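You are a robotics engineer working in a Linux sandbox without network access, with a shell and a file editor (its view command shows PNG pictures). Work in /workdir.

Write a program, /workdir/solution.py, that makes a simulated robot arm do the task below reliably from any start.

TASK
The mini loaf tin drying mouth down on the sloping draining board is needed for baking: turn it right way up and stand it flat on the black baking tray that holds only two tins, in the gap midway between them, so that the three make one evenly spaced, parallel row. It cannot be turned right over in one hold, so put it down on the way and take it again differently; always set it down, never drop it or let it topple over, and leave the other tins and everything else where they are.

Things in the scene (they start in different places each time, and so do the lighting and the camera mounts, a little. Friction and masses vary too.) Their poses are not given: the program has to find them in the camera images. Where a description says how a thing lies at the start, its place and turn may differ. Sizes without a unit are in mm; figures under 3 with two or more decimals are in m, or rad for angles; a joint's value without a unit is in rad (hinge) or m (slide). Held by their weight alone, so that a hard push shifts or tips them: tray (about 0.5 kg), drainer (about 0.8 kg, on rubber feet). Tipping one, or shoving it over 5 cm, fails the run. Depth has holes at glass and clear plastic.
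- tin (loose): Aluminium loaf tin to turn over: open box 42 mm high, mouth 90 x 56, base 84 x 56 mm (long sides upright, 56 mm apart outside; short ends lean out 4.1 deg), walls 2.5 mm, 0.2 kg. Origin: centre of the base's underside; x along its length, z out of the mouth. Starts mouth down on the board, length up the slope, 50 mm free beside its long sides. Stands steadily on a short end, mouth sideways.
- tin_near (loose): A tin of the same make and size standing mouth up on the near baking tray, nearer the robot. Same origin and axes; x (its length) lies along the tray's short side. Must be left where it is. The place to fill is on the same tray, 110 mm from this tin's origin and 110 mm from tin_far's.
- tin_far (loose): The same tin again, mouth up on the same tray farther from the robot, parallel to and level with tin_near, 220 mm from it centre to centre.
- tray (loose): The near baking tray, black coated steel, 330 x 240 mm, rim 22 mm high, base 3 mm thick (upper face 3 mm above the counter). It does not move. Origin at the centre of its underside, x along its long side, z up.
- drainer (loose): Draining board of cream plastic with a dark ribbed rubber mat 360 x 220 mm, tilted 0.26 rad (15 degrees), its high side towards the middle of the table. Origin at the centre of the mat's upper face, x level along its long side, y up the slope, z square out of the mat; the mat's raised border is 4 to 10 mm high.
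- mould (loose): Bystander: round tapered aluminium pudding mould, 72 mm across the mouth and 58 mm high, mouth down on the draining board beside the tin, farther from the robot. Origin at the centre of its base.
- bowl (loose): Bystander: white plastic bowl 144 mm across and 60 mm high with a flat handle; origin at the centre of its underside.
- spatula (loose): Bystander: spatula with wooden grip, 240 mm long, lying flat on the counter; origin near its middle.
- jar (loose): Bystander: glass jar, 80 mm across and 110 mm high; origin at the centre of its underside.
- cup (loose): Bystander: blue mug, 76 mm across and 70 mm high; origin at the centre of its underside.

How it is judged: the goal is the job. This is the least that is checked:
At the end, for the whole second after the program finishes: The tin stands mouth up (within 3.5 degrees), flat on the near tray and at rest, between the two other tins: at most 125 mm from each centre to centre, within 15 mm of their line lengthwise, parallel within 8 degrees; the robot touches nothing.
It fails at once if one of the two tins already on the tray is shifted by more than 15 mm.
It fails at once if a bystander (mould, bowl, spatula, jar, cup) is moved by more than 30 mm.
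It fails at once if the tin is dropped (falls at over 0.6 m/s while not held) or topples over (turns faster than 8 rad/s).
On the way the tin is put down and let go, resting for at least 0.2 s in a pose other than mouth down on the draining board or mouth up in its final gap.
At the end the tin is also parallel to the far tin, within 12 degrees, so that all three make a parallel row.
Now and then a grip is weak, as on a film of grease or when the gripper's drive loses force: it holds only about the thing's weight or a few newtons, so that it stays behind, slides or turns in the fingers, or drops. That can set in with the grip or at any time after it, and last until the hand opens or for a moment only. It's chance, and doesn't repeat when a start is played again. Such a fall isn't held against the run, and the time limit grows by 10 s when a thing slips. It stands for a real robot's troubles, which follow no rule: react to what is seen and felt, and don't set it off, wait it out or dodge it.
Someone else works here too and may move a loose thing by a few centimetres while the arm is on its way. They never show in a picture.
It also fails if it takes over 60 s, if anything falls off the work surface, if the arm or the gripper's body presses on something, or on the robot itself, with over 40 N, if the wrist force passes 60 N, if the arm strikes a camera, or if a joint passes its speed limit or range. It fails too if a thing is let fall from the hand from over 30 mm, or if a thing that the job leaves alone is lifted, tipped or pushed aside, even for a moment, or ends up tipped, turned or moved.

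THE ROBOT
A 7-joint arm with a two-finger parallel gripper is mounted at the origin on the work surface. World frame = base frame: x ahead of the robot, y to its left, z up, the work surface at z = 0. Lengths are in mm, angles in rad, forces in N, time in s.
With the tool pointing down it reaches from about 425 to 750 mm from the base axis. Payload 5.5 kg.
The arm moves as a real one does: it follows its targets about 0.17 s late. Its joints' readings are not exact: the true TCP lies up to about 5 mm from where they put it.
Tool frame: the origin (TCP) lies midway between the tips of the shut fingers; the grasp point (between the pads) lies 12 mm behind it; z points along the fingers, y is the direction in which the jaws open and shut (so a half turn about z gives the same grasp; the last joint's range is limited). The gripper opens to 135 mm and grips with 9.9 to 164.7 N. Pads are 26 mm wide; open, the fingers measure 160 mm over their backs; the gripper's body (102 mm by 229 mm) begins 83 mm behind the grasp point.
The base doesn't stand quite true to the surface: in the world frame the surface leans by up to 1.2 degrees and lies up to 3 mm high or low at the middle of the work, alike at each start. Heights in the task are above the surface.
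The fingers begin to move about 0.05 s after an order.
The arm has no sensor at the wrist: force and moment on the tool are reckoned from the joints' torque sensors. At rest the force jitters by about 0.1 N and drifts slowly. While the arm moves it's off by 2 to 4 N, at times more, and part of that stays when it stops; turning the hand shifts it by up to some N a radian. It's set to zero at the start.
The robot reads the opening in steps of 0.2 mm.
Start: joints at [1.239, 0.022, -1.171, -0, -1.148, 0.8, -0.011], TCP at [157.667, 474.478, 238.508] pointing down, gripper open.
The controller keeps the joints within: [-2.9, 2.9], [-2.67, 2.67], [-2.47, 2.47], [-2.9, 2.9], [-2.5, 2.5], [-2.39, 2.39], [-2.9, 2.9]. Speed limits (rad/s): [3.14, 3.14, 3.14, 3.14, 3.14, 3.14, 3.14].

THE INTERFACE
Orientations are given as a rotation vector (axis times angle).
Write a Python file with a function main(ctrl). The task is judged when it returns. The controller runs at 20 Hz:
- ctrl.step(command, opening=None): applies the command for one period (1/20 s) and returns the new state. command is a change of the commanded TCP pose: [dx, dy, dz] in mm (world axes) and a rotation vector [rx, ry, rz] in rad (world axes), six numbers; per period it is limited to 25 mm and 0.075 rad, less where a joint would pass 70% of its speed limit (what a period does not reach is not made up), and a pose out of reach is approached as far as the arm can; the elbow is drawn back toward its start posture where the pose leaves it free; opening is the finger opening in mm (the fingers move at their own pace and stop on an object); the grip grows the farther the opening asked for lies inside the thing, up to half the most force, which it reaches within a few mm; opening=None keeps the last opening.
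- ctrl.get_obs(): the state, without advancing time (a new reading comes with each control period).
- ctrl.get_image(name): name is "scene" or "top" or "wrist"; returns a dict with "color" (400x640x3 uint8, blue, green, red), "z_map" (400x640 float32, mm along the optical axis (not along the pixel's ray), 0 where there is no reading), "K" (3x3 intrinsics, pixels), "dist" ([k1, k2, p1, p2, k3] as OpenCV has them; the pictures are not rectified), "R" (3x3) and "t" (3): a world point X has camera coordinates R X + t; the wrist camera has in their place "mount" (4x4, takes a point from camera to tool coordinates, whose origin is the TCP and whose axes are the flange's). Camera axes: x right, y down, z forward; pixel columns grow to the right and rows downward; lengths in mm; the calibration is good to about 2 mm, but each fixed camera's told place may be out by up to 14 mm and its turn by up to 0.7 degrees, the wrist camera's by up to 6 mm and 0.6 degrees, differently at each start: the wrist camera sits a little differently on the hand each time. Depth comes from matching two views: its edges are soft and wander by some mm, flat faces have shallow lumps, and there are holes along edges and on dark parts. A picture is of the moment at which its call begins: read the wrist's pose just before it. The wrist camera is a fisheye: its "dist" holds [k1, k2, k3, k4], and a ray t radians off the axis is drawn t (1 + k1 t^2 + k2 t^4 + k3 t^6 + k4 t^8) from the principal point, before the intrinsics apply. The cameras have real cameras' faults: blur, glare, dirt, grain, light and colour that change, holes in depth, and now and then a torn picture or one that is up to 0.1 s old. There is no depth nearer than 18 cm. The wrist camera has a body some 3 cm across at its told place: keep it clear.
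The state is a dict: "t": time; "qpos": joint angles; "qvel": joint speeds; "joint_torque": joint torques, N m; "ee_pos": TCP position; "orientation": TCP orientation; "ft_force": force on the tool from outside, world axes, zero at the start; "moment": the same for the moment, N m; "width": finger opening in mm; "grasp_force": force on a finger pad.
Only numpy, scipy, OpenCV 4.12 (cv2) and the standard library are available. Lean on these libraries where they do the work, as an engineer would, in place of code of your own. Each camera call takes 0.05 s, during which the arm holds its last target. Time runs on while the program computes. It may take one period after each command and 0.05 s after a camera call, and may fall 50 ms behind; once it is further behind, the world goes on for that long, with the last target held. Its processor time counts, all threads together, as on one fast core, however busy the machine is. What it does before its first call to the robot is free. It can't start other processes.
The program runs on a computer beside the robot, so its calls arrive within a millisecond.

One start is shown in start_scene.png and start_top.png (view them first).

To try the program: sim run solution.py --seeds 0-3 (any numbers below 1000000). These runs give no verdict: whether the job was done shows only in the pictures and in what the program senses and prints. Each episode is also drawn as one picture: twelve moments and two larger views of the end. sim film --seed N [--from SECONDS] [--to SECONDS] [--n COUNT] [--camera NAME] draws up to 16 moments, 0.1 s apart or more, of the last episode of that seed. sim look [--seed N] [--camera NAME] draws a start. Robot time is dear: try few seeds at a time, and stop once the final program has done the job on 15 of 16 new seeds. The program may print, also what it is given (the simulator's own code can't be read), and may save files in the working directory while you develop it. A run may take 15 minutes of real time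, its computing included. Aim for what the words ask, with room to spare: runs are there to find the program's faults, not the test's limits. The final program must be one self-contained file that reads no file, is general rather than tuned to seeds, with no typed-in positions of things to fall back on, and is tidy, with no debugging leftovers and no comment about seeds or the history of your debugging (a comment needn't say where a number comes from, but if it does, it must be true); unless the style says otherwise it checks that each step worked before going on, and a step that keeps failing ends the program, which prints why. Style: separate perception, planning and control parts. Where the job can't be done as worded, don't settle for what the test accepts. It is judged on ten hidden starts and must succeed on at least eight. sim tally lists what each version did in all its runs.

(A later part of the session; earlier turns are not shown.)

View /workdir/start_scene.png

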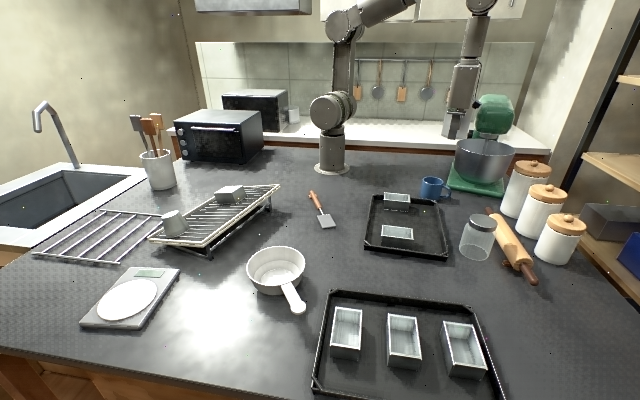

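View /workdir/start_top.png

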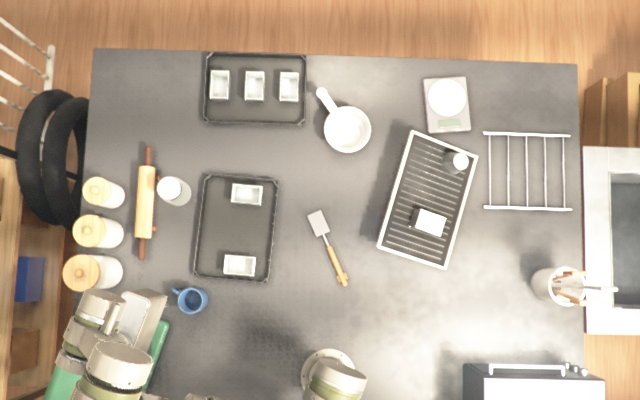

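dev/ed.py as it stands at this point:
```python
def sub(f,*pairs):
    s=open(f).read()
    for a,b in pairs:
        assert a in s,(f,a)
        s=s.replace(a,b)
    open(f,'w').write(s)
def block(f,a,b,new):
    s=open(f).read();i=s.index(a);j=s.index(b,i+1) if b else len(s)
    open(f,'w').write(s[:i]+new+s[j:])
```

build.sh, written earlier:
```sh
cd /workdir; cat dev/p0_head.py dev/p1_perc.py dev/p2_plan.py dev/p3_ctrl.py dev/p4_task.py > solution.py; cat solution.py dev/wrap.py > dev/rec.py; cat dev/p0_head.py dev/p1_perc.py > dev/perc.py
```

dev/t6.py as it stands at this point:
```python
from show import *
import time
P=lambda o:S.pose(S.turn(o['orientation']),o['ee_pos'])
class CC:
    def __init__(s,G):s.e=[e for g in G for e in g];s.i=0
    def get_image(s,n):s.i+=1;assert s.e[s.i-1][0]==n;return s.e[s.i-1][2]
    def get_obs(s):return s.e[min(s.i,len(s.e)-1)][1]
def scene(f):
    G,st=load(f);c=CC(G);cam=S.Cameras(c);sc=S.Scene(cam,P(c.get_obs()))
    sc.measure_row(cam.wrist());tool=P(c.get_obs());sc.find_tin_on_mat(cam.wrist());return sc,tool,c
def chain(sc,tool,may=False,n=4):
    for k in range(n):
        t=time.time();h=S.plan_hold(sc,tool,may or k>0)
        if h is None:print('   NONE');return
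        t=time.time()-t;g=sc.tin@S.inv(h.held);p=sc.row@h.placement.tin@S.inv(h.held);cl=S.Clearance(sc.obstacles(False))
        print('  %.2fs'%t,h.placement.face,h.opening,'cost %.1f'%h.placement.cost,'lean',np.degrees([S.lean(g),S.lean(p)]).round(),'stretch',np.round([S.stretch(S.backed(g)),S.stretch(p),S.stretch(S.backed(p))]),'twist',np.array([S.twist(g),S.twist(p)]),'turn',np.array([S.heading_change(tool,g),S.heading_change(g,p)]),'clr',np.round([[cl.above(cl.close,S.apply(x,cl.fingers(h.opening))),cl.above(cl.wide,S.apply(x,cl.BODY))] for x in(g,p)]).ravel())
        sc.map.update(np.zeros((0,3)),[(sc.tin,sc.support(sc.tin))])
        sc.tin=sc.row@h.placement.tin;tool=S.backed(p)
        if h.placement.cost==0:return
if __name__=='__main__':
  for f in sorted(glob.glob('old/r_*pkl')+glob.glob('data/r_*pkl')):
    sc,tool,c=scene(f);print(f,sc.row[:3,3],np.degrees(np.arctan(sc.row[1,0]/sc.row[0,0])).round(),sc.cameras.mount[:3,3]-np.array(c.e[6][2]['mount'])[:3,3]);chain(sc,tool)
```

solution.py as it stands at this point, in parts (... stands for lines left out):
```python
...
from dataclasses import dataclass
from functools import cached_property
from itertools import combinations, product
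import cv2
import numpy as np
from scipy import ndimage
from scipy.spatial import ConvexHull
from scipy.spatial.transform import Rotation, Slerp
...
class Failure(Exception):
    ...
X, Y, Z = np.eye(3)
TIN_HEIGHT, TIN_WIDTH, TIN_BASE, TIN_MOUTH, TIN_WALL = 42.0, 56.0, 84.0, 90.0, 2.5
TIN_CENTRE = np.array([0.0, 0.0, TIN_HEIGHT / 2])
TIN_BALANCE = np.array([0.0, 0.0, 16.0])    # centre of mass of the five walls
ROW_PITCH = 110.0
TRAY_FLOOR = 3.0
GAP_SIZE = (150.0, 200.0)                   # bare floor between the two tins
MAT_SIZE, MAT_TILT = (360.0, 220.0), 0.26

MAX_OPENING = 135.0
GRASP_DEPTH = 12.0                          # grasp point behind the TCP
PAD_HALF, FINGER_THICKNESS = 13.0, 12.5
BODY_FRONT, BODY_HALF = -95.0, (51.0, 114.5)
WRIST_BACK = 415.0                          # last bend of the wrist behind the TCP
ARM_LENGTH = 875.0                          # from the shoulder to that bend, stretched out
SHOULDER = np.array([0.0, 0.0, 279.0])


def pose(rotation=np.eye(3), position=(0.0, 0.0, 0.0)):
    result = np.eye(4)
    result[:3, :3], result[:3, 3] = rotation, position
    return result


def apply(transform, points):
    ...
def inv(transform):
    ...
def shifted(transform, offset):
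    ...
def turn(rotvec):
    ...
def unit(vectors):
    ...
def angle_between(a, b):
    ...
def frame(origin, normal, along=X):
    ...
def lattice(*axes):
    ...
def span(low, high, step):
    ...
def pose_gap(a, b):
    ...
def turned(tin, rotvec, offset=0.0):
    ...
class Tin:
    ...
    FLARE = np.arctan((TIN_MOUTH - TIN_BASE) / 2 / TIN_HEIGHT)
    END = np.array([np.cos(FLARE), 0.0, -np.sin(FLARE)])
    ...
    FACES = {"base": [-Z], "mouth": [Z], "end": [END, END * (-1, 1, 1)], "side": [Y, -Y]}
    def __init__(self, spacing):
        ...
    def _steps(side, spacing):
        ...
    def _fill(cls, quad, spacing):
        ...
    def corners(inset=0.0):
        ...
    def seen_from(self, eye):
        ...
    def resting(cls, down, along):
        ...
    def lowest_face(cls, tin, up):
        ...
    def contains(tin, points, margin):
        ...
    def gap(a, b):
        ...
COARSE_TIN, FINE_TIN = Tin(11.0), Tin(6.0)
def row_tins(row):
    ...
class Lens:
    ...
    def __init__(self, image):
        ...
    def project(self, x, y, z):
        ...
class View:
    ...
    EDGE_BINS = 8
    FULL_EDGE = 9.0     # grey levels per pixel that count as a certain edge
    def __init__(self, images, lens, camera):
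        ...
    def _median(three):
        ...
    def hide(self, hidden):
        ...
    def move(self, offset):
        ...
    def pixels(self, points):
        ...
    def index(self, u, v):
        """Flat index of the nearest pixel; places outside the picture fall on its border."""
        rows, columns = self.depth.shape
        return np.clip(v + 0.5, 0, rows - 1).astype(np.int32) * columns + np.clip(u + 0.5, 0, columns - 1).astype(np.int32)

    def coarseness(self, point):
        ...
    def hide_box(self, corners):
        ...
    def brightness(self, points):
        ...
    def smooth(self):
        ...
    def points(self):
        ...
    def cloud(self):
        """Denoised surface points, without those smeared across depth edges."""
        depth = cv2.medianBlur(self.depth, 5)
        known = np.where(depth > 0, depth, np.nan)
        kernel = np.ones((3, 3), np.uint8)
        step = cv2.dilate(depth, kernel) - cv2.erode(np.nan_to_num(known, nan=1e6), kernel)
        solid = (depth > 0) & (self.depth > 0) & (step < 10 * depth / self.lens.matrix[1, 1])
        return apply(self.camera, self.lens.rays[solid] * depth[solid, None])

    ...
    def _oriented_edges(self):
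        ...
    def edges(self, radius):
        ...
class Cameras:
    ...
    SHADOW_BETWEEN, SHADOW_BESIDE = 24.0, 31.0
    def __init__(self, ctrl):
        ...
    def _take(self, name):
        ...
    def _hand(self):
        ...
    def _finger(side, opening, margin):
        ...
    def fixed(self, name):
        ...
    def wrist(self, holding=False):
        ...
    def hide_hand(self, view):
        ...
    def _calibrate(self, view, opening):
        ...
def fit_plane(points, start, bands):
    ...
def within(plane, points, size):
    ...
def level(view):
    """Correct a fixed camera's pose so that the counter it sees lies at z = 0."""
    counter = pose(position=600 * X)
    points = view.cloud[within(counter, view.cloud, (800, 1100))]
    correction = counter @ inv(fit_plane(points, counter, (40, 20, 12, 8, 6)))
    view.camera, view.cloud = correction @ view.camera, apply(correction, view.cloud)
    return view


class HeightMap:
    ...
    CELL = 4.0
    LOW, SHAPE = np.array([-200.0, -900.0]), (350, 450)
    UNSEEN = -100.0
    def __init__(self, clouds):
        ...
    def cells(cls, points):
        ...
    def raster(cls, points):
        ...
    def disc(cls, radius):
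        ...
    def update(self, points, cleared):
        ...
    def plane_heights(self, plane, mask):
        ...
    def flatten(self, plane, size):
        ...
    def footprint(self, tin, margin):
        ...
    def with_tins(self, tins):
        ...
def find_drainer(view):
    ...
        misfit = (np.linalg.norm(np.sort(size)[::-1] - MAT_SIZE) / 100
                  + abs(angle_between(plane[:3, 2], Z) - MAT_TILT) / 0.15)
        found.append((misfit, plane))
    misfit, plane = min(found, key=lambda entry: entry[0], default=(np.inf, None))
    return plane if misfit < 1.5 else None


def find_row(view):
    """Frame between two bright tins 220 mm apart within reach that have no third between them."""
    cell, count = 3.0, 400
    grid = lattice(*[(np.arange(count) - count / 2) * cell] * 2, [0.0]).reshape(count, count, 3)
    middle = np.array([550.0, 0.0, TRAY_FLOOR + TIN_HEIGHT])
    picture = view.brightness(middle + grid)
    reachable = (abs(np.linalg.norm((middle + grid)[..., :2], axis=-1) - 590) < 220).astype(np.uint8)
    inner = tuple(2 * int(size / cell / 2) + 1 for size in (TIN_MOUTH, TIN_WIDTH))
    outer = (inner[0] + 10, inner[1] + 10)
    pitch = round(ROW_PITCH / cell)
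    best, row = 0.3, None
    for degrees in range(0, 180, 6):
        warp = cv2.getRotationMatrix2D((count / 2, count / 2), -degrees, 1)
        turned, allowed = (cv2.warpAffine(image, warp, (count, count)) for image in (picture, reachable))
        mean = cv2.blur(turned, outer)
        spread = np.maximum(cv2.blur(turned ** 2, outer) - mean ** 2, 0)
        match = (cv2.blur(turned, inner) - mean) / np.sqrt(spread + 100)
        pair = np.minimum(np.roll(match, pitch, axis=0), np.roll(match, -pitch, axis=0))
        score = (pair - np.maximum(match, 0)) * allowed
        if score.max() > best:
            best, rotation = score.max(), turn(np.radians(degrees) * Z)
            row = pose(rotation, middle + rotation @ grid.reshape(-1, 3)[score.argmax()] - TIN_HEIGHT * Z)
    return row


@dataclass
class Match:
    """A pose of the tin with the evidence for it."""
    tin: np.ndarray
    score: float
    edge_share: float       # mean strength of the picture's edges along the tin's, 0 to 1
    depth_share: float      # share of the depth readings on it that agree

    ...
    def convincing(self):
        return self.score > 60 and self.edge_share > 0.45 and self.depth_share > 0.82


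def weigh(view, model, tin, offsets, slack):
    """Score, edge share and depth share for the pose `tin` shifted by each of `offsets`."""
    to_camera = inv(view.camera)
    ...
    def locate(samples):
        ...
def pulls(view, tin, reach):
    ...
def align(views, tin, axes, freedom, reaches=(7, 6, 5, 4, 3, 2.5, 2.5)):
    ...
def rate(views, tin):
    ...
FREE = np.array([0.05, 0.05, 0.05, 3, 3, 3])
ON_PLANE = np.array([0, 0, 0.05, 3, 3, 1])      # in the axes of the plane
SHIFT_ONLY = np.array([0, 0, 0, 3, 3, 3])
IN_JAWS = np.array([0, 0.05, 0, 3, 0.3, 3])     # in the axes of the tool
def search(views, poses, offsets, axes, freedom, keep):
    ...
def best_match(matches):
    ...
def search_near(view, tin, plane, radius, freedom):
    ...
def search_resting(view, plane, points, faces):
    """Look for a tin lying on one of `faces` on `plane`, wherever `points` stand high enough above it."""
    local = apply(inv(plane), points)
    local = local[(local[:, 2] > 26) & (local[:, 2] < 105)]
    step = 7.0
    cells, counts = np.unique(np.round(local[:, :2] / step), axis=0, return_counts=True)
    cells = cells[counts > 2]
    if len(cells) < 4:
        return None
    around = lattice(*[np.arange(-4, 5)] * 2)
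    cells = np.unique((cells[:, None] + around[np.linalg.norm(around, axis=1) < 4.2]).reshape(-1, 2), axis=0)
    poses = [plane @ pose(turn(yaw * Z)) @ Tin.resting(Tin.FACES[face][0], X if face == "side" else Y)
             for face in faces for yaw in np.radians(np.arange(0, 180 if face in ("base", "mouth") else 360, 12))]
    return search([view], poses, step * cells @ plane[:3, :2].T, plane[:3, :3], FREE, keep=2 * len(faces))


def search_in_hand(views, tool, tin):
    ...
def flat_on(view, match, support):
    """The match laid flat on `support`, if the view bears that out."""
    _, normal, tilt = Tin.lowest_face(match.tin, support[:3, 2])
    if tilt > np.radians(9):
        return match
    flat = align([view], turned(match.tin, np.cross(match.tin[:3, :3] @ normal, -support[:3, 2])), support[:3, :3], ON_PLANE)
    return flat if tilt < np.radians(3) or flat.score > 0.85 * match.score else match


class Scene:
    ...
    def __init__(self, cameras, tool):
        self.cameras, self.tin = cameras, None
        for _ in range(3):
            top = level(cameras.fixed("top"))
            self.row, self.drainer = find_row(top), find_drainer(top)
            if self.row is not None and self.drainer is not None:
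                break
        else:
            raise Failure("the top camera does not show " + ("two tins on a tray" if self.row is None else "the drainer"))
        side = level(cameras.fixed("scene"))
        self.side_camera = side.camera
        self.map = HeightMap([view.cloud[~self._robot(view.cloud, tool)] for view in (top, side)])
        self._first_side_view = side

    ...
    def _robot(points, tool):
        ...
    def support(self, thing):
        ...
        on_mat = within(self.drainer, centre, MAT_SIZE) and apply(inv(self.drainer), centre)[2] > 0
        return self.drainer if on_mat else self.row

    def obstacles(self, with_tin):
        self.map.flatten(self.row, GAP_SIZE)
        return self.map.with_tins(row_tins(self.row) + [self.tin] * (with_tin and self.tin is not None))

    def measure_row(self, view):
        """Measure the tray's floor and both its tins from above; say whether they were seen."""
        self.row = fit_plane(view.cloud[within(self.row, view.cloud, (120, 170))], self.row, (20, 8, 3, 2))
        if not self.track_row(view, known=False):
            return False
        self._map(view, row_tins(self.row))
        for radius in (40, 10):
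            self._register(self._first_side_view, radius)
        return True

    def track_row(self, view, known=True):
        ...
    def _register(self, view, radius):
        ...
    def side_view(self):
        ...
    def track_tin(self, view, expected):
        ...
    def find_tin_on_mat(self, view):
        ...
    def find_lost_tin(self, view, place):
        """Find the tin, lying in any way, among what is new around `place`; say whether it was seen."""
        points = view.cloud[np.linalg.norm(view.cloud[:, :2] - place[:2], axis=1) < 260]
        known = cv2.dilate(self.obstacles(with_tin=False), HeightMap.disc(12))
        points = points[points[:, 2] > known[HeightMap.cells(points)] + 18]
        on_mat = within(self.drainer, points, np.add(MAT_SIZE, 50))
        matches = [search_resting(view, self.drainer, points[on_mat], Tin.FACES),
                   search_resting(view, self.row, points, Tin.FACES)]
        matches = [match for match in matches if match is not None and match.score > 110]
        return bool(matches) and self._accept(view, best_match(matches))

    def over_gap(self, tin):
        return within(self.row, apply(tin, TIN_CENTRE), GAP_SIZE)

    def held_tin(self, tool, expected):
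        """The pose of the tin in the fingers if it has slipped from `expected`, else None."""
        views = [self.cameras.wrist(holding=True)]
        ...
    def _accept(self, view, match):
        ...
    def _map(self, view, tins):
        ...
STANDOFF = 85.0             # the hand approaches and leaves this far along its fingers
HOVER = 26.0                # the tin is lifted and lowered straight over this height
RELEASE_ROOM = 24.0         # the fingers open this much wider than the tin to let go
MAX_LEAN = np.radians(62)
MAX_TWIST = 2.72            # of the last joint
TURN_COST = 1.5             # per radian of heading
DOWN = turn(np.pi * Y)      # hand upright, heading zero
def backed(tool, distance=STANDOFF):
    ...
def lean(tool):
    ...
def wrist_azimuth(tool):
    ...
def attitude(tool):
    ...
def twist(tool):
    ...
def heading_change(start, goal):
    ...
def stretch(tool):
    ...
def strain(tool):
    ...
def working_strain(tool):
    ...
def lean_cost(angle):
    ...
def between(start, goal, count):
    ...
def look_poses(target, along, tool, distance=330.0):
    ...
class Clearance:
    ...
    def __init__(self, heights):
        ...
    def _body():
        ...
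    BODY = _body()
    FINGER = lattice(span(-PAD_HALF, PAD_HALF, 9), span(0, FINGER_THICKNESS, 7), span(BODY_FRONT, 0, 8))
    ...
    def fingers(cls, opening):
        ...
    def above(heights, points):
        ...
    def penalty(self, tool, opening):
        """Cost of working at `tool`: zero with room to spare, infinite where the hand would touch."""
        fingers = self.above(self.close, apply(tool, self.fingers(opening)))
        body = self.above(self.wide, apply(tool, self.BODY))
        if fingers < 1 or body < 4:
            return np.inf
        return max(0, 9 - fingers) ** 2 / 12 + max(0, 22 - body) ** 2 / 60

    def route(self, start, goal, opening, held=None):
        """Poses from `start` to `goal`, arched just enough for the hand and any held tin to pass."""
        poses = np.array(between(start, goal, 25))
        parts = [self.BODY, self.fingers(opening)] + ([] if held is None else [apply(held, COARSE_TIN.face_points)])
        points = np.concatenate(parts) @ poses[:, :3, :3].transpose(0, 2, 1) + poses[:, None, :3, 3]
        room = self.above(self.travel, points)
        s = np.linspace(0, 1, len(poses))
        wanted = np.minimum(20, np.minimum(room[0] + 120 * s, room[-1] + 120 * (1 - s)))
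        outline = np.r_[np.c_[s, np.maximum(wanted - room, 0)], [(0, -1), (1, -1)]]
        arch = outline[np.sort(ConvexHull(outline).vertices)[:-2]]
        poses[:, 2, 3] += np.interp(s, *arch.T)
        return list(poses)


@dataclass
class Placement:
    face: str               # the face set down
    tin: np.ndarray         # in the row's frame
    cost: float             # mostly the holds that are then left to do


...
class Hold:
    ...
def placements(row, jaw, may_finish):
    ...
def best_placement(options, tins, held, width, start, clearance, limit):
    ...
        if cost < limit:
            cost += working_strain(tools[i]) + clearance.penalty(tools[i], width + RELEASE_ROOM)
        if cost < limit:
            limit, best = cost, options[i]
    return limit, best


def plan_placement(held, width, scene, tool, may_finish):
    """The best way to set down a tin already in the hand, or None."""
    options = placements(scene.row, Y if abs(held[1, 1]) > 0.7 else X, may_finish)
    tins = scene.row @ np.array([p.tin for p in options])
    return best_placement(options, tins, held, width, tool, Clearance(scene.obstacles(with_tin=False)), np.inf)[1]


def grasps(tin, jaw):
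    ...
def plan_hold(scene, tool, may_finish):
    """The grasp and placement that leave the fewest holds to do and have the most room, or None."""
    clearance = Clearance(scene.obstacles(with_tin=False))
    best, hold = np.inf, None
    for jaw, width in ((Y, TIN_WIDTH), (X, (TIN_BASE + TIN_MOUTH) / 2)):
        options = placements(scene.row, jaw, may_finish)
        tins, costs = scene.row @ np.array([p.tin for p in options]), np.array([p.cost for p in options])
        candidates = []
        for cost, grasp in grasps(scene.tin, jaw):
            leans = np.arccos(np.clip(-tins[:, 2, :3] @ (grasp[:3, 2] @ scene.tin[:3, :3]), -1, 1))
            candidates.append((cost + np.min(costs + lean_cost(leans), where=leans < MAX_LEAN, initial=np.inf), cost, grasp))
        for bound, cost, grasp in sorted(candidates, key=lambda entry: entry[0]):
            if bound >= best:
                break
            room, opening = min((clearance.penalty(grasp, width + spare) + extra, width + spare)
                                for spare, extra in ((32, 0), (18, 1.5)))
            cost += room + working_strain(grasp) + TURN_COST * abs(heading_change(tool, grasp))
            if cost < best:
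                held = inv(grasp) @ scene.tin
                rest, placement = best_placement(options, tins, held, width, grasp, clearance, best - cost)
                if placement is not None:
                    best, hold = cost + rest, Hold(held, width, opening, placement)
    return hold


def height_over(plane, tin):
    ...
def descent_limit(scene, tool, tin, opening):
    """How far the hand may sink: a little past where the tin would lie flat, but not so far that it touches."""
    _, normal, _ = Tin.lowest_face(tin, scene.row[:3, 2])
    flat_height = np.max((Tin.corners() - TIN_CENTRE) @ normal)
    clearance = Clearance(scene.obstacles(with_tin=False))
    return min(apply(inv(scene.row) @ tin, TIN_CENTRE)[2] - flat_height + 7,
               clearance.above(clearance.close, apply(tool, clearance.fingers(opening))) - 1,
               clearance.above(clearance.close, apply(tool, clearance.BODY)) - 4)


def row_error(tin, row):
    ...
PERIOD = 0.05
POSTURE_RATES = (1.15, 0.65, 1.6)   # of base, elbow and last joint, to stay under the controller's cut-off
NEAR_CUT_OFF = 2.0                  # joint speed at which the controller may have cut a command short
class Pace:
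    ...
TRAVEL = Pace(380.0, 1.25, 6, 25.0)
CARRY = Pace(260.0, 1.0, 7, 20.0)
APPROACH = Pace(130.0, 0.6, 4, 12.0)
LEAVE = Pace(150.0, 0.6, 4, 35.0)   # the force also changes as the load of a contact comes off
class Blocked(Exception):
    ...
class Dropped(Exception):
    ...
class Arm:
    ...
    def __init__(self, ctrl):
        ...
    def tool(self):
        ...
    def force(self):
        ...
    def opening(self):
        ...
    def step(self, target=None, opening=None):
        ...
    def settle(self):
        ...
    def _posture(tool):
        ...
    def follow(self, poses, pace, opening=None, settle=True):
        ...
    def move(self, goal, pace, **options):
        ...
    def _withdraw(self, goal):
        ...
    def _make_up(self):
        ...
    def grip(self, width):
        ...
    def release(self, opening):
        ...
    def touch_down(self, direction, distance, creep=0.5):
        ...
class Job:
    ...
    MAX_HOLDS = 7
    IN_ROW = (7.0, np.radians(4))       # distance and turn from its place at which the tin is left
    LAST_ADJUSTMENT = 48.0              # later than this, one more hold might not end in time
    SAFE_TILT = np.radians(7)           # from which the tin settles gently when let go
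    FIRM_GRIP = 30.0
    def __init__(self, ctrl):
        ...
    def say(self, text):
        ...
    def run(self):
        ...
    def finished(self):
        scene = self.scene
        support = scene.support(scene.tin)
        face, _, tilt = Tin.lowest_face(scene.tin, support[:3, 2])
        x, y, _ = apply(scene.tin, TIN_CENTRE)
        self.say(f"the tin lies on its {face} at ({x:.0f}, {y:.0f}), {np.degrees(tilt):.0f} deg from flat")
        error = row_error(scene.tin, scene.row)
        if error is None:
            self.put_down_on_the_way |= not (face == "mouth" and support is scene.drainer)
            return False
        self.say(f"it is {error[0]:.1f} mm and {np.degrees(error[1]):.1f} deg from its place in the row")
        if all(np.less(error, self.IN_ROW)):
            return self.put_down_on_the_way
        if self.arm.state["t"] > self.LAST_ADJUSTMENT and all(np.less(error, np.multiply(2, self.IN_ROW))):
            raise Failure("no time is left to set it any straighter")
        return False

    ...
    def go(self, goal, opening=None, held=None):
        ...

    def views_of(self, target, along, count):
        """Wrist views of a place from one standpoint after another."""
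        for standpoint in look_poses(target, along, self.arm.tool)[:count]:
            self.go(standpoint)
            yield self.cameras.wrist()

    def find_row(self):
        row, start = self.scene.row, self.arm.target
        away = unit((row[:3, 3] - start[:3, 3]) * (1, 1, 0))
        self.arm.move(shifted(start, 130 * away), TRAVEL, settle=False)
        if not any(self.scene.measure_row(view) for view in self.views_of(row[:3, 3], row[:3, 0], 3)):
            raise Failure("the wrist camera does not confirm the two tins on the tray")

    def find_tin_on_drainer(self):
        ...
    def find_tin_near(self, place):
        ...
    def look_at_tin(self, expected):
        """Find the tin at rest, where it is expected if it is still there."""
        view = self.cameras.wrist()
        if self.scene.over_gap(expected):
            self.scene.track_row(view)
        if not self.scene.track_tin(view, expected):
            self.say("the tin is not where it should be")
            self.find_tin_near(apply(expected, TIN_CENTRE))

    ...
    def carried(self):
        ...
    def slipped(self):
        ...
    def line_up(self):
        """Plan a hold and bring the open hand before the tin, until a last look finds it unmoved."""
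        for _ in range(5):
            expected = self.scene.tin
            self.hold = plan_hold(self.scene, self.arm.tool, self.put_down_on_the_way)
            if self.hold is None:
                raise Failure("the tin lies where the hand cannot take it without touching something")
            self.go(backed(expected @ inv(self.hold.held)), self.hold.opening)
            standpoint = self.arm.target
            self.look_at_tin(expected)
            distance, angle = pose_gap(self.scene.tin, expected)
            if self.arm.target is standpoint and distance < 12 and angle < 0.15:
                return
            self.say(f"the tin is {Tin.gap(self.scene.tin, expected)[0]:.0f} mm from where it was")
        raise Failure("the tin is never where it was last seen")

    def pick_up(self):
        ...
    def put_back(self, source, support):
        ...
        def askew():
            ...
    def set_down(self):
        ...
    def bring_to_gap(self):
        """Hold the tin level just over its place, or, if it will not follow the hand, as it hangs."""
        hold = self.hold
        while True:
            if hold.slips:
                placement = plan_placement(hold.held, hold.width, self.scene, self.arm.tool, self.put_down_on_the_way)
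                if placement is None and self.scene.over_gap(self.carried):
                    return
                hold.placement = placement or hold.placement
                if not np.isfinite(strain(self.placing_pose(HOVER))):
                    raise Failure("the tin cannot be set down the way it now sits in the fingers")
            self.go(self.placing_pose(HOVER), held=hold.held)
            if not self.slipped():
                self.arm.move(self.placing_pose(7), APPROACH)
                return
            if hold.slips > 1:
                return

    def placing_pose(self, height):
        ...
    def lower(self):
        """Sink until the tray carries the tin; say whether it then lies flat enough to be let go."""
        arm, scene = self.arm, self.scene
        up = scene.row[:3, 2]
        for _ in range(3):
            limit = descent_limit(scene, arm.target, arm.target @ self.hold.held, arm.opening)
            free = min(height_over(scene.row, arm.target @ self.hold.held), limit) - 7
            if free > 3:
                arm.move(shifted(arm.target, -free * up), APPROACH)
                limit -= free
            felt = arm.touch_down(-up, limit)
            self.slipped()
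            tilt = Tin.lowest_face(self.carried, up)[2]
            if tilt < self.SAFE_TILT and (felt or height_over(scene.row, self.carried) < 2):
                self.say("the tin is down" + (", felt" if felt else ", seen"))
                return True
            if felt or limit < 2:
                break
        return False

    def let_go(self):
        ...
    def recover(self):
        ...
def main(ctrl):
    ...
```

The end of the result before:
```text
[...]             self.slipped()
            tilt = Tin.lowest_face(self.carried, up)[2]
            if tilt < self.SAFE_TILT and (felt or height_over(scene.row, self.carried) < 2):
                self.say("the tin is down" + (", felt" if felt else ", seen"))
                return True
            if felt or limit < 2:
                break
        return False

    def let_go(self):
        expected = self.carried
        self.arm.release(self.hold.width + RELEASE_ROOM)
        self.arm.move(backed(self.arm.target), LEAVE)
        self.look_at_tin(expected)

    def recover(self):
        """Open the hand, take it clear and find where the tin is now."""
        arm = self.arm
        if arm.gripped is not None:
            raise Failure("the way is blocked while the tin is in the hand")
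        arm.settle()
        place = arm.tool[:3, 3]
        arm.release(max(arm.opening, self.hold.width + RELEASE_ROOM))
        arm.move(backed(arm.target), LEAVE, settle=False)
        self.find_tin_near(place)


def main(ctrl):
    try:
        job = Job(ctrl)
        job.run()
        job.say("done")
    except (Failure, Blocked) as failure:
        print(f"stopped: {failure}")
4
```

```bash
cd /workdir; cat > dev/t7.py <<'E'
from t6 import *
import inspect
src=inspect.getsource(S.find_row).replace("if score.max() > best:","ALL.append((score.max(),middle+turn(np.radians(degrees)*Z)@grid.reshape(-1,3)[score.argmax()]))\n        if score.max() > best:")
ALL=[];g=dict(vars(S),ALL=ALL);exec(src,g)
for f in sorted(glob.glob('old/r_*pkl')+glob.glob('data/r_*pkl')):
    G,st=load(f);top=S.level(S.Cameras(C(G[0])).fixed('top'));ALL.clear();r=g['find_row'](top)
    d=[np.linalg.norm(p[:2]-r[:2,3]) for s,p in ALL]
    sc,tool,c=scene(f);H=S.Clearance(sc.obstacles(False));held=None;lo=[1e9]*3
    for a,s in zip(st,st[1:]):
        T=P(s)
        if s['t']<2.5:continue
        lo[0]=min(lo[0],H.above(H.close,S.apply(T,H.BODY)))
        if s['grasp_force']>50 and held is None:held=S.inv(T)@sc.tin;t0=s['t']
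        if held is not None and s['grasp_force']<50:t0=-99
        if held is not None and t0>0 and s['t']>t0+1 and np.linalg.norm(T[:2,3]-sc.row[:2,3])>60:
            lo[1]=min(lo[1],H.above(H.close,S.apply(T@held,S.FINE_TIN.edge_points)),H.above(H.close,S.apply(T,H.fingers(56))))
    print(f[-16:],'row %.2f rival %.2f'%(max(s for s,p in ALL),max([s for (s,p),k in zip(ALL,d) if k>40])),'body %.0f carry %.0f'%tuple(lo[:2]),'coarse err',np.linalg.norm(r[:2,3]-sc.row[:2,3]).round())
E
cat > dev/t8.py <<'E'
from t6 import *
for f in ['data/r_1799224702_48197','data/r_1799224652_46700','data/r_1799224843_44293']:
    sc,tool,c=scene(f);V,st,cam=views(f);v,o,al=V[4];best=max(al,key=lambda a:a[2]);tin=best[1];ctr=S.apply(tin,S.TIN_CENTRE)
    pts=v.cloud[S.Tin.contains(tin,v.cloud,5)];print(f,round(best[2]))
    for deg in(12,20,30):
        out=[]
        for ax in(tin[:3,0] if abs(tin[2,0])<.5 else tin[:3,2],tin[:3,1]):
          for sg in(1,-1):
            pl=S.pose(S.turn(np.radians(deg)*sg*ax),ctr)@S.shifted(S.pose(sc.row[:3,:3],[*ctr[:2],sc.row[2,3]]),-ctr)
            pl=pl@S.pose(position=S.height_over(pl,tin)*S.Z)
            t=time.time();m=S.search_resting(v,pl,pts,S.Tin.FACES);gp=S.Tin.gap(m.tin,tin);out.append('%.0fmm %.0fdeg %.0f %s'%(gp[0],np.degrees(gp[1]),m.score,m.convincing))
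        print('  ',deg,out,round(time.time()-t,1))
E
export OMP_NUM_THREADS=1; python3 dev/t7.py & python3 dev/t8.py > dev/t8.log 2>&1; wait; cat dev/t8.log
```

```text
224648_32639.pkl row 0.78 rival 0.54 body 26 carry 21 coarse err 10.0
224652_46700.pkl row 0.67 rival 0.47 body 49 carry 17 coarse err 13.0
224702_48197.pkl row 0.73 rival 0.56 body 25 carry 20 coarse err 21.0
224706_12867.pkl row 0.88 rival 0.46 body 28 carry 19 coarse err 2.0
224843_44293.pkl row 0.73 rival 0.52 body 28 carry 19 coarse err 3.0
224902_48993.pkl row 0.77 rival 0.58 body 31 carry 1000000000 coarse err 22.0
224903_43443.pkl row 0.86 rival 0.61 body 22 carry 26 coarse err 19.0
224908_18741.pkl row 0.79 rival 0.39 body 32 carry 23 coarse err 9.0
224990_51870.pkl row 0.74 rival 0.50 body 50 carry 1000000000 coarse err 16.0
225142_41466.pkl row 0.88 rival 0.51 body 15 carry 21 coarse err 12.0
225289_29853.pkl row 0.81 rival 0.48 body 32 carry 16 coarse err 21.0
225518_51870.pkl row 0.74 rival 0.50 body 32 carry 15 coarse err 16.0
225800_29853.pkl row 0.81 rival 0.48 body 28 carry 1000000000 coarse err 21.0
225860_98965.pkl row 0.71 rival 0.50 body 29 carry 25 coarse err 21.0
226143_47930.pkl row 0.78 rival 0.63 body 27 carry 21 coarse err 9.0
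226169_37838.pkl row 0.77 rival 0.50 body 37 carry 16 coarse err 23.0
226335_47930.pkl row 0.78 rival 0.63 body 27 carry 22 coarse err 9.0
226388_16203.pkl row 0.84 rival 0.58 body 27 carry 13 coarse err 17.0
223589_29221.pkl row 0.80 rival 0.47 body 39 carry 18 coarse err 10.0
223798_27764.pkl row 0.82 rival 0.59 body 33 carry 17 coarse err 16.0
223803_60797.pkl row 0.88 rival 0.48 body 35 carry 18 coarse err 22.0
223850_41384.pkl row 0.84 rival 0.48 body 36 carry 17 coarse err 6.0
223885_17371.pkl row 0.75 rival 0.46 body 37 carry 17 coarse err 19.0
9224318_6042.pkl row 0.78 rival 0.52 body 24 carry 15 coarse err 12.0
224319_28615.pkl row 0.78 rival 0.60 body 27 carry 17 coarse err 10.0
224348_35222.pkl row 0.79 rival 0.54 body 18 carry -2 coarse err 7.0
224385_97629.pkl row 0.80 rival 0.47 body 22 carry 1000000000 coarse err 14.0
data/r_1799224702_48197 288
   12 ['2mm 5deg 274 True', '0mm 1deg 277 True', '1mm 1deg 234 False', '1mm 3deg 284 True'] 0.3
   20 ['3mm 8deg 253 True', '2mm 4deg 288 True', '1mm 1deg 256 False', '2mm 4deg 288 True'] 0.4
   30 ['7mm 105deg 153 False', '2mm 5deg 285 True', '14mm 28deg 131 False', '4mm 7deg 146 False'] 0.4
data/r_1799224652_46700 275
   12 ['2mm 2deg 232 True', '1mm 1deg 273 True', '1mm 3deg 269 True', '1mm 2deg 270 True'] 0.3
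   20 ['7mm 12deg 192 False', '5mm 11deg 178 True', '4mm 6deg 247 True', '3mm 5deg 249 True'] 0.3
   30 ['15mm 110deg 79 False', '37mm 89deg 26 False', '7mm 10deg 228 True', '9mm 36deg 88 False'] 0.3
data/r_1799224843_44293 257
   12 ['0mm 2deg 257 True', '1mm 3deg 293 True', '0mm 0deg 257 True', '0mm 0deg 257 True'] 0.3
   20 ['1mm 2deg 255 True', '1mm 3deg 282 True', '40mm 108deg 60 False', '0mm 0deg 257 True'] 0.4
   30 ['3mm 8deg 284 True', '1mm 5deg 285 True', '12mm 29deg 108 False', '5mm 48deg 124 False'] 0.4
```

```bash
cd /workdir; python3 - <<'E'
import sys;sys.path.insert(0,'dev')
from ed import *
P='dev/p1_perc.py';L='dev/p2_plan.py';T='dev/p4_task.py'
sub('dev/p0_head.py',('SHOULDER = np.array([0.0, 0.0, 279.0])\n','SHOULDER = np.array([0.0, 0.0, 279.0])\nREACH = (425.0, 750.0)                      # from the base axis, with the hand upright\n'))
block(P,'def find_row','@dataclass\nclass Match','''def find_rows(view):
    """Likeliest frames between two bright tins 220 mm apart, within reach, with no third between them."""
    cell, count = 3.0, 400
    grid = lattice(*[(np.arange(count) - count / 2) * cell] * 2, [0.0]).reshape(count, count, 3)
    middle = np.array([np.mean(REACH), 0.0, TRAY_FLOOR + TIN_HEIGHT])
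    picture = view.brightness(middle + grid)
    radius = np.linalg.norm((middle + grid)[..., :2], axis=-1)
    reachable = ((radius > REACH[0] - 50) & (radius < REACH[1] + 50)).astype(np.uint8)
    inner = tuple(2 * int(size / cell / 2) + 1 for size in (TIN_MOUTH, TIN_WIDTH))
    outer = (inner[0] + 10, inner[1] + 10)
    pitch = round(ROW_PITCH / cell)
    found = []
    for degrees in range(0, 180, 6):
        warp = cv2.getRotationMatrix2D((count / 2, count / 2), -degrees, 1)
        image, allowed = (cv2.warpAffine(layer, warp, (count, count)) for layer in (picture, reachable))
        mean = cv2.blur(image, outer)
        spread = np.maximum(cv2.blur(image ** 2, outer) - mean ** 2, 0)
        match = (cv2.blur(image, inner) - mean) / np.sqrt(spread + 100)
        pair = np.minimum(np.roll(match, pitch, axis=0), np.roll(match, -pitch, axis=0))
        score = (pair - np.maximum(match, 0)) * allowed
        rotation = turn(np.radians(degrees) * Z)
        centre = middle + rotation @ grid.reshape(-1, 3)[score.argmax()]
        found.append((score.max(), pose(rotation, centre - TIN_HEIGHT * Z)))
    rows = []
    for score, row in sorted(found, key=lambda entry: -entry[0]):
        if score > 0.3 and all(pose_gap(row, other)[0] > 40 for other in rows):
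            rows.append(row)
    return rows[:3]


''')
block(P,'        for _ in range(3):\n            top','        side = level','''        for _ in range(3):
            top = level(cameras.fixed("top"))
            self.likely_rows, self.drainer = find_rows(top), find_drainer(top)
            if self.likely_rows and self.drainer is not None:
                break
        else:
            missing = "the drainer" if self.likely_rows else "two tins on a tray"
            raise Failure(f"the top camera does not show {missing}")
        self.row = self.likely_rows[0]
''')
sub(P,('pose(position=600 * X)','pose(position=np.mean(REACH) * X)'),
('''    def measure_row(self, view):
        """Measure the tray's floor and both its tins from above; say whether they were seen."""
        self.row = fit_plane(view.cloud[within(self.row, view.cloud, (120, 170))], self.row, (20, 8, 3, 2))''',
'''    def measure_row(self, view, guess):
        """Measure the tray's floor and both its tins from above; say whether they were seen."""
        self.row = fit_plane(view.cloud[within(guess, view.cloud, (120, 170))], guess, (20, 8, 3, 2))'''),
('''        return np.clip(v + 0.5, 0, rows - 1).astype(np.int32) * columns + np.clip(u + 0.5, 0, columns - 1).astype(np.int32)''',
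'''        row, column = np.clip(v + 0.5, 0, rows - 1), np.clip(u + 0.5, 0, columns - 1)
        return row.astype(np.int32) * columns + column.astype(np.int32)'''),
('''        known = np.where(depth > 0, depth, np.nan)
''',''),('cv2.erode(np.nan_to_num(known, nan=1e6), kernel)','cv2.erode(np.where(depth > 0, depth, np.float32(1e6)), kernel)'),
('''    flat = align([view], turned(match.tin, np.cross(match.tin[:3, :3] @ normal, -support[:3, 2])), support[:3, :3], ON_PLANE)''',
'''    levelled = turned(match.tin, np.cross(match.tin[:3, :3] @ normal, -support[:3, 2]))
    flat = align([view], levelled, support[:3, :3], ON_PLANE)'''),
('''    return search([view], poses, step * cells @ plane[:3, :2].T, plane[:3, :3], FREE, keep=2 * len(faces))
''','''    match = search([view], poses, step * cells @ plane[:3, :2].T, plane[:3, :3], FREE, keep=2 * len(faces))
    return best_match([match, align([view], match.tin, plane[:3, :3], FREE)])


def search_leaning(view, plane, points):
    """Matches for a tin near the middle of `points` that has one edge on `plane` and leans on something."""
    x, y, _ = np.median(apply(inv(plane), points), axis=0)
    return [search_resting(view, plane @ pose(turn(0.4 * turn(azimuth * Z) @ X), (x, y, 12)), points, Tin.FACES)
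            for azimuth in np.radians(np.arange(0, 360, 60))]
'''))
block(P,'        on_mat = within(self.drainer, points, np.add','    def over_gap','''        if len(points) < 100:
            return False
        on_mat = within(self.drainer, points, np.add(MAT_SIZE, 50))
        matches = [search_resting(view, self.drainer, points[on_mat], Tin.FACES),
                   search_resting(view, self.row, points, Tin.FACES)]
        if not any(match is not None and match.certain for match in matches):
            matches += search_leaning(view, self.support(pose(position=np.median(points, axis=0))), points)
        matches = [match for match in matches if match is not None and match.convincing and match.score > 120]
        return bool(matches) and self._accept(view, best_match(matches))

''')
sub(P,('''self.depth_share > 0.82
''','''self.depth_share > 0.82

    @property
    def certain(self):
        return self.score > 180 and self.edge_share > 0.7 and self.depth_share > 0.93
'''))
sub(L,('''    def route(self''','''    def raised(self, tool, opening):
        """`tool`, raised if need be to stand well above everything."""
        room = self.above(self.travel, apply(tool, np.r_[self.BODY, self.fingers(opening)]))
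        return shifted(tool, max(0, 40 - room) * Z)

    def route(self'''),
('''            candidates.append((cost + np.min(costs + lean_cost(leans), where=leans < MAX_LEAN, initial=np.inf), cost, grasp))''',
'''            least = np.min(costs + lean_cost(leans), where=leans < MAX_LEAN, initial=np.inf)
            candidates.append((cost + least, cost, grasp))'''))
sub(T,('''            self.go(standpoint)
''','''            self.go(Clearance(self.scene.obstacles(with_tin=True)).raised(standpoint, self.arm.opening))
'''),
('''        if not any(self.scene.measure_row(view) for view in self.views_of(row[:3, 3], row[:3, 0], 3)):
            raise''','''        for guess in self.scene.likely_rows:
            if any(self.scene.measure_row(view, guess) for view in self.views_of(guess[:3, 3], guess[:3, 0], 2)):
                return
        raise'''),
('''        row, start = self.scene.row, self.arm.target
        away = unit((row[:3, 3] - start[:3, 3]) * (1, 1, 0))
''','''        # What is next to the hand at the start is hidden by it, so it first slides clear without turning.
        start = self.arm.target
        away = unit((self.scene.row[:3, 3] - start[:3, 3]) * (1, 1, 0))
'''),
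('''"""Find the tin at rest, where it is expected if it is still there."""''','''"""Find the tin at rest; say whether it was in sight from where the hand stood."""'''),
('''        if not self.scene.track_tin(view, expected):
            self.say("the tin is not where it should be")
            self.find_tin_near(apply(expected, TIN_CENTRE))
''','''        if self.scene.track_tin(view, expected):
            return True
        self.say("the tin is not where it should be")
        self.find_tin_near(apply(expected, TIN_CENTRE))
        return False
'''),
('''            standpoint = self.arm.target
            self.look_at_tin(expected)
''','''            in_sight = self.look_at_tin(expected)
'''),('self.arm.target is standpoint and','in_sight and'),
('''        self.say(f"the tin lies on its {face} at ({x:.0f}, {y:.0f}), {np.degrees(tilt):.0f} deg from flat")''',
'''        leaning = f", leaning by {np.degrees(tilt):.0f} deg" if tilt > 0.02 else ""
        self.say(f"the tin lies on its {face} at ({x:.0f}, {y:.0f}){leaning}")'''),
('''                placement = plan_placement(hold.held, hold.width, self.scene, self.arm.tool, self.put_down_on_the_way)''',
'''                placement = plan_placement(hold, self.scene, self.arm.tool, self.put_down_on_the_way)'''))
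sub(L,('def plan_placement(held, width, scene','def plan_placement(hold, scene'),('abs(held[1, 1]) > 0.7','abs(hold.held[1, 1]) > 0.7'),
('    return best_placement(options, tins, held, width, tool, Clearance(scene.obstacles(with_tin=False)), np.inf)[1]','    clearance = Clearance(scene.obstacles(with_tin=False))\n    return best_placement(options, tins, hold.held, hold.width, tool, clearance, np.inf)[1]'))
sub('dev/t6.py',('sc.measure_row(cam.wrist())','sc.measure_row(cam.wrist(),sc.row)'))
sub('dev/t8.py',("m=S.search_resting(v,pl,pts,S.Tin.FACES);","m=S.search_resting(v,pl,pts,S.Tin.FACES);m=m if m.certain else S.best_match([m]+[k for k in S.search_leaning(v,pl,pts) if k]);"))
E
sh dev/build.sh; awk 'length>120{print FNR": "$0}' solution.py; export OMP_NUM_THREADS=1; python3 dev/t8.py & python3 dev/t6.py > dev/t6.log; wait; grep -c base dev/t6.log; grep -c NONE dev/t6.log; grep -c pkl dev/t6.log; grep -c ' end ' dev/t6.log; sed -n 355,760p solution.py | grep -n "^def \|^class \|    def "|wc -l
```

```text
data/r_1799224702_48197 288
   12 ['2mm 4deg 282 True', '2mm 4deg 287 True', '1mm 4deg 298 True', '1mm 3deg 285 True'] 0.3
   20 ['2mm 5deg 275 True', '2mm 4deg 286 True', '2mm 3deg 289 True', '2mm 4deg 288 True'] 0.4
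   30 ['0mm 4deg 301 True', '1mm 3deg 287 True', '1mm 5deg 297 True', '1mm 3deg 294 True'] 2.6
data/r_1799224652_46700 275
   12 ['1mm 2deg 271 True', '1mm 1deg 273 True', '1mm 2deg 271 True', '1mm 2deg 271 True'] 0.3
   20 ['2mm 2deg 230 True', '0mm 0deg 273 True', '1mm 2deg 271 True', '1mm 2deg 271 True'] 0.5
   30 ['1mm 2deg 271 True', '1mm 2deg 271 True', '1mm 2deg 271 True', '1mm 2deg 271 True'] 2.4
data/r_1799224843_44293 257
   12 ['0mm 2deg 257 True', '1mm 4deg 285 True', '0mm 0deg 257 True', '0mm 0deg 257 True'] 0.4
   20 ['0mm 0deg 257 True', '1mm 3deg 282 True', '3mm 8deg 287 True', '0mm 0deg 257 True'] 0.4
   30 ['3mm 8deg 284 True', '1mm 5deg 280 True', '1mm 3deg 279 True', '1mm 3deg 289 True'] 2.8
27
0
27
27
40
```

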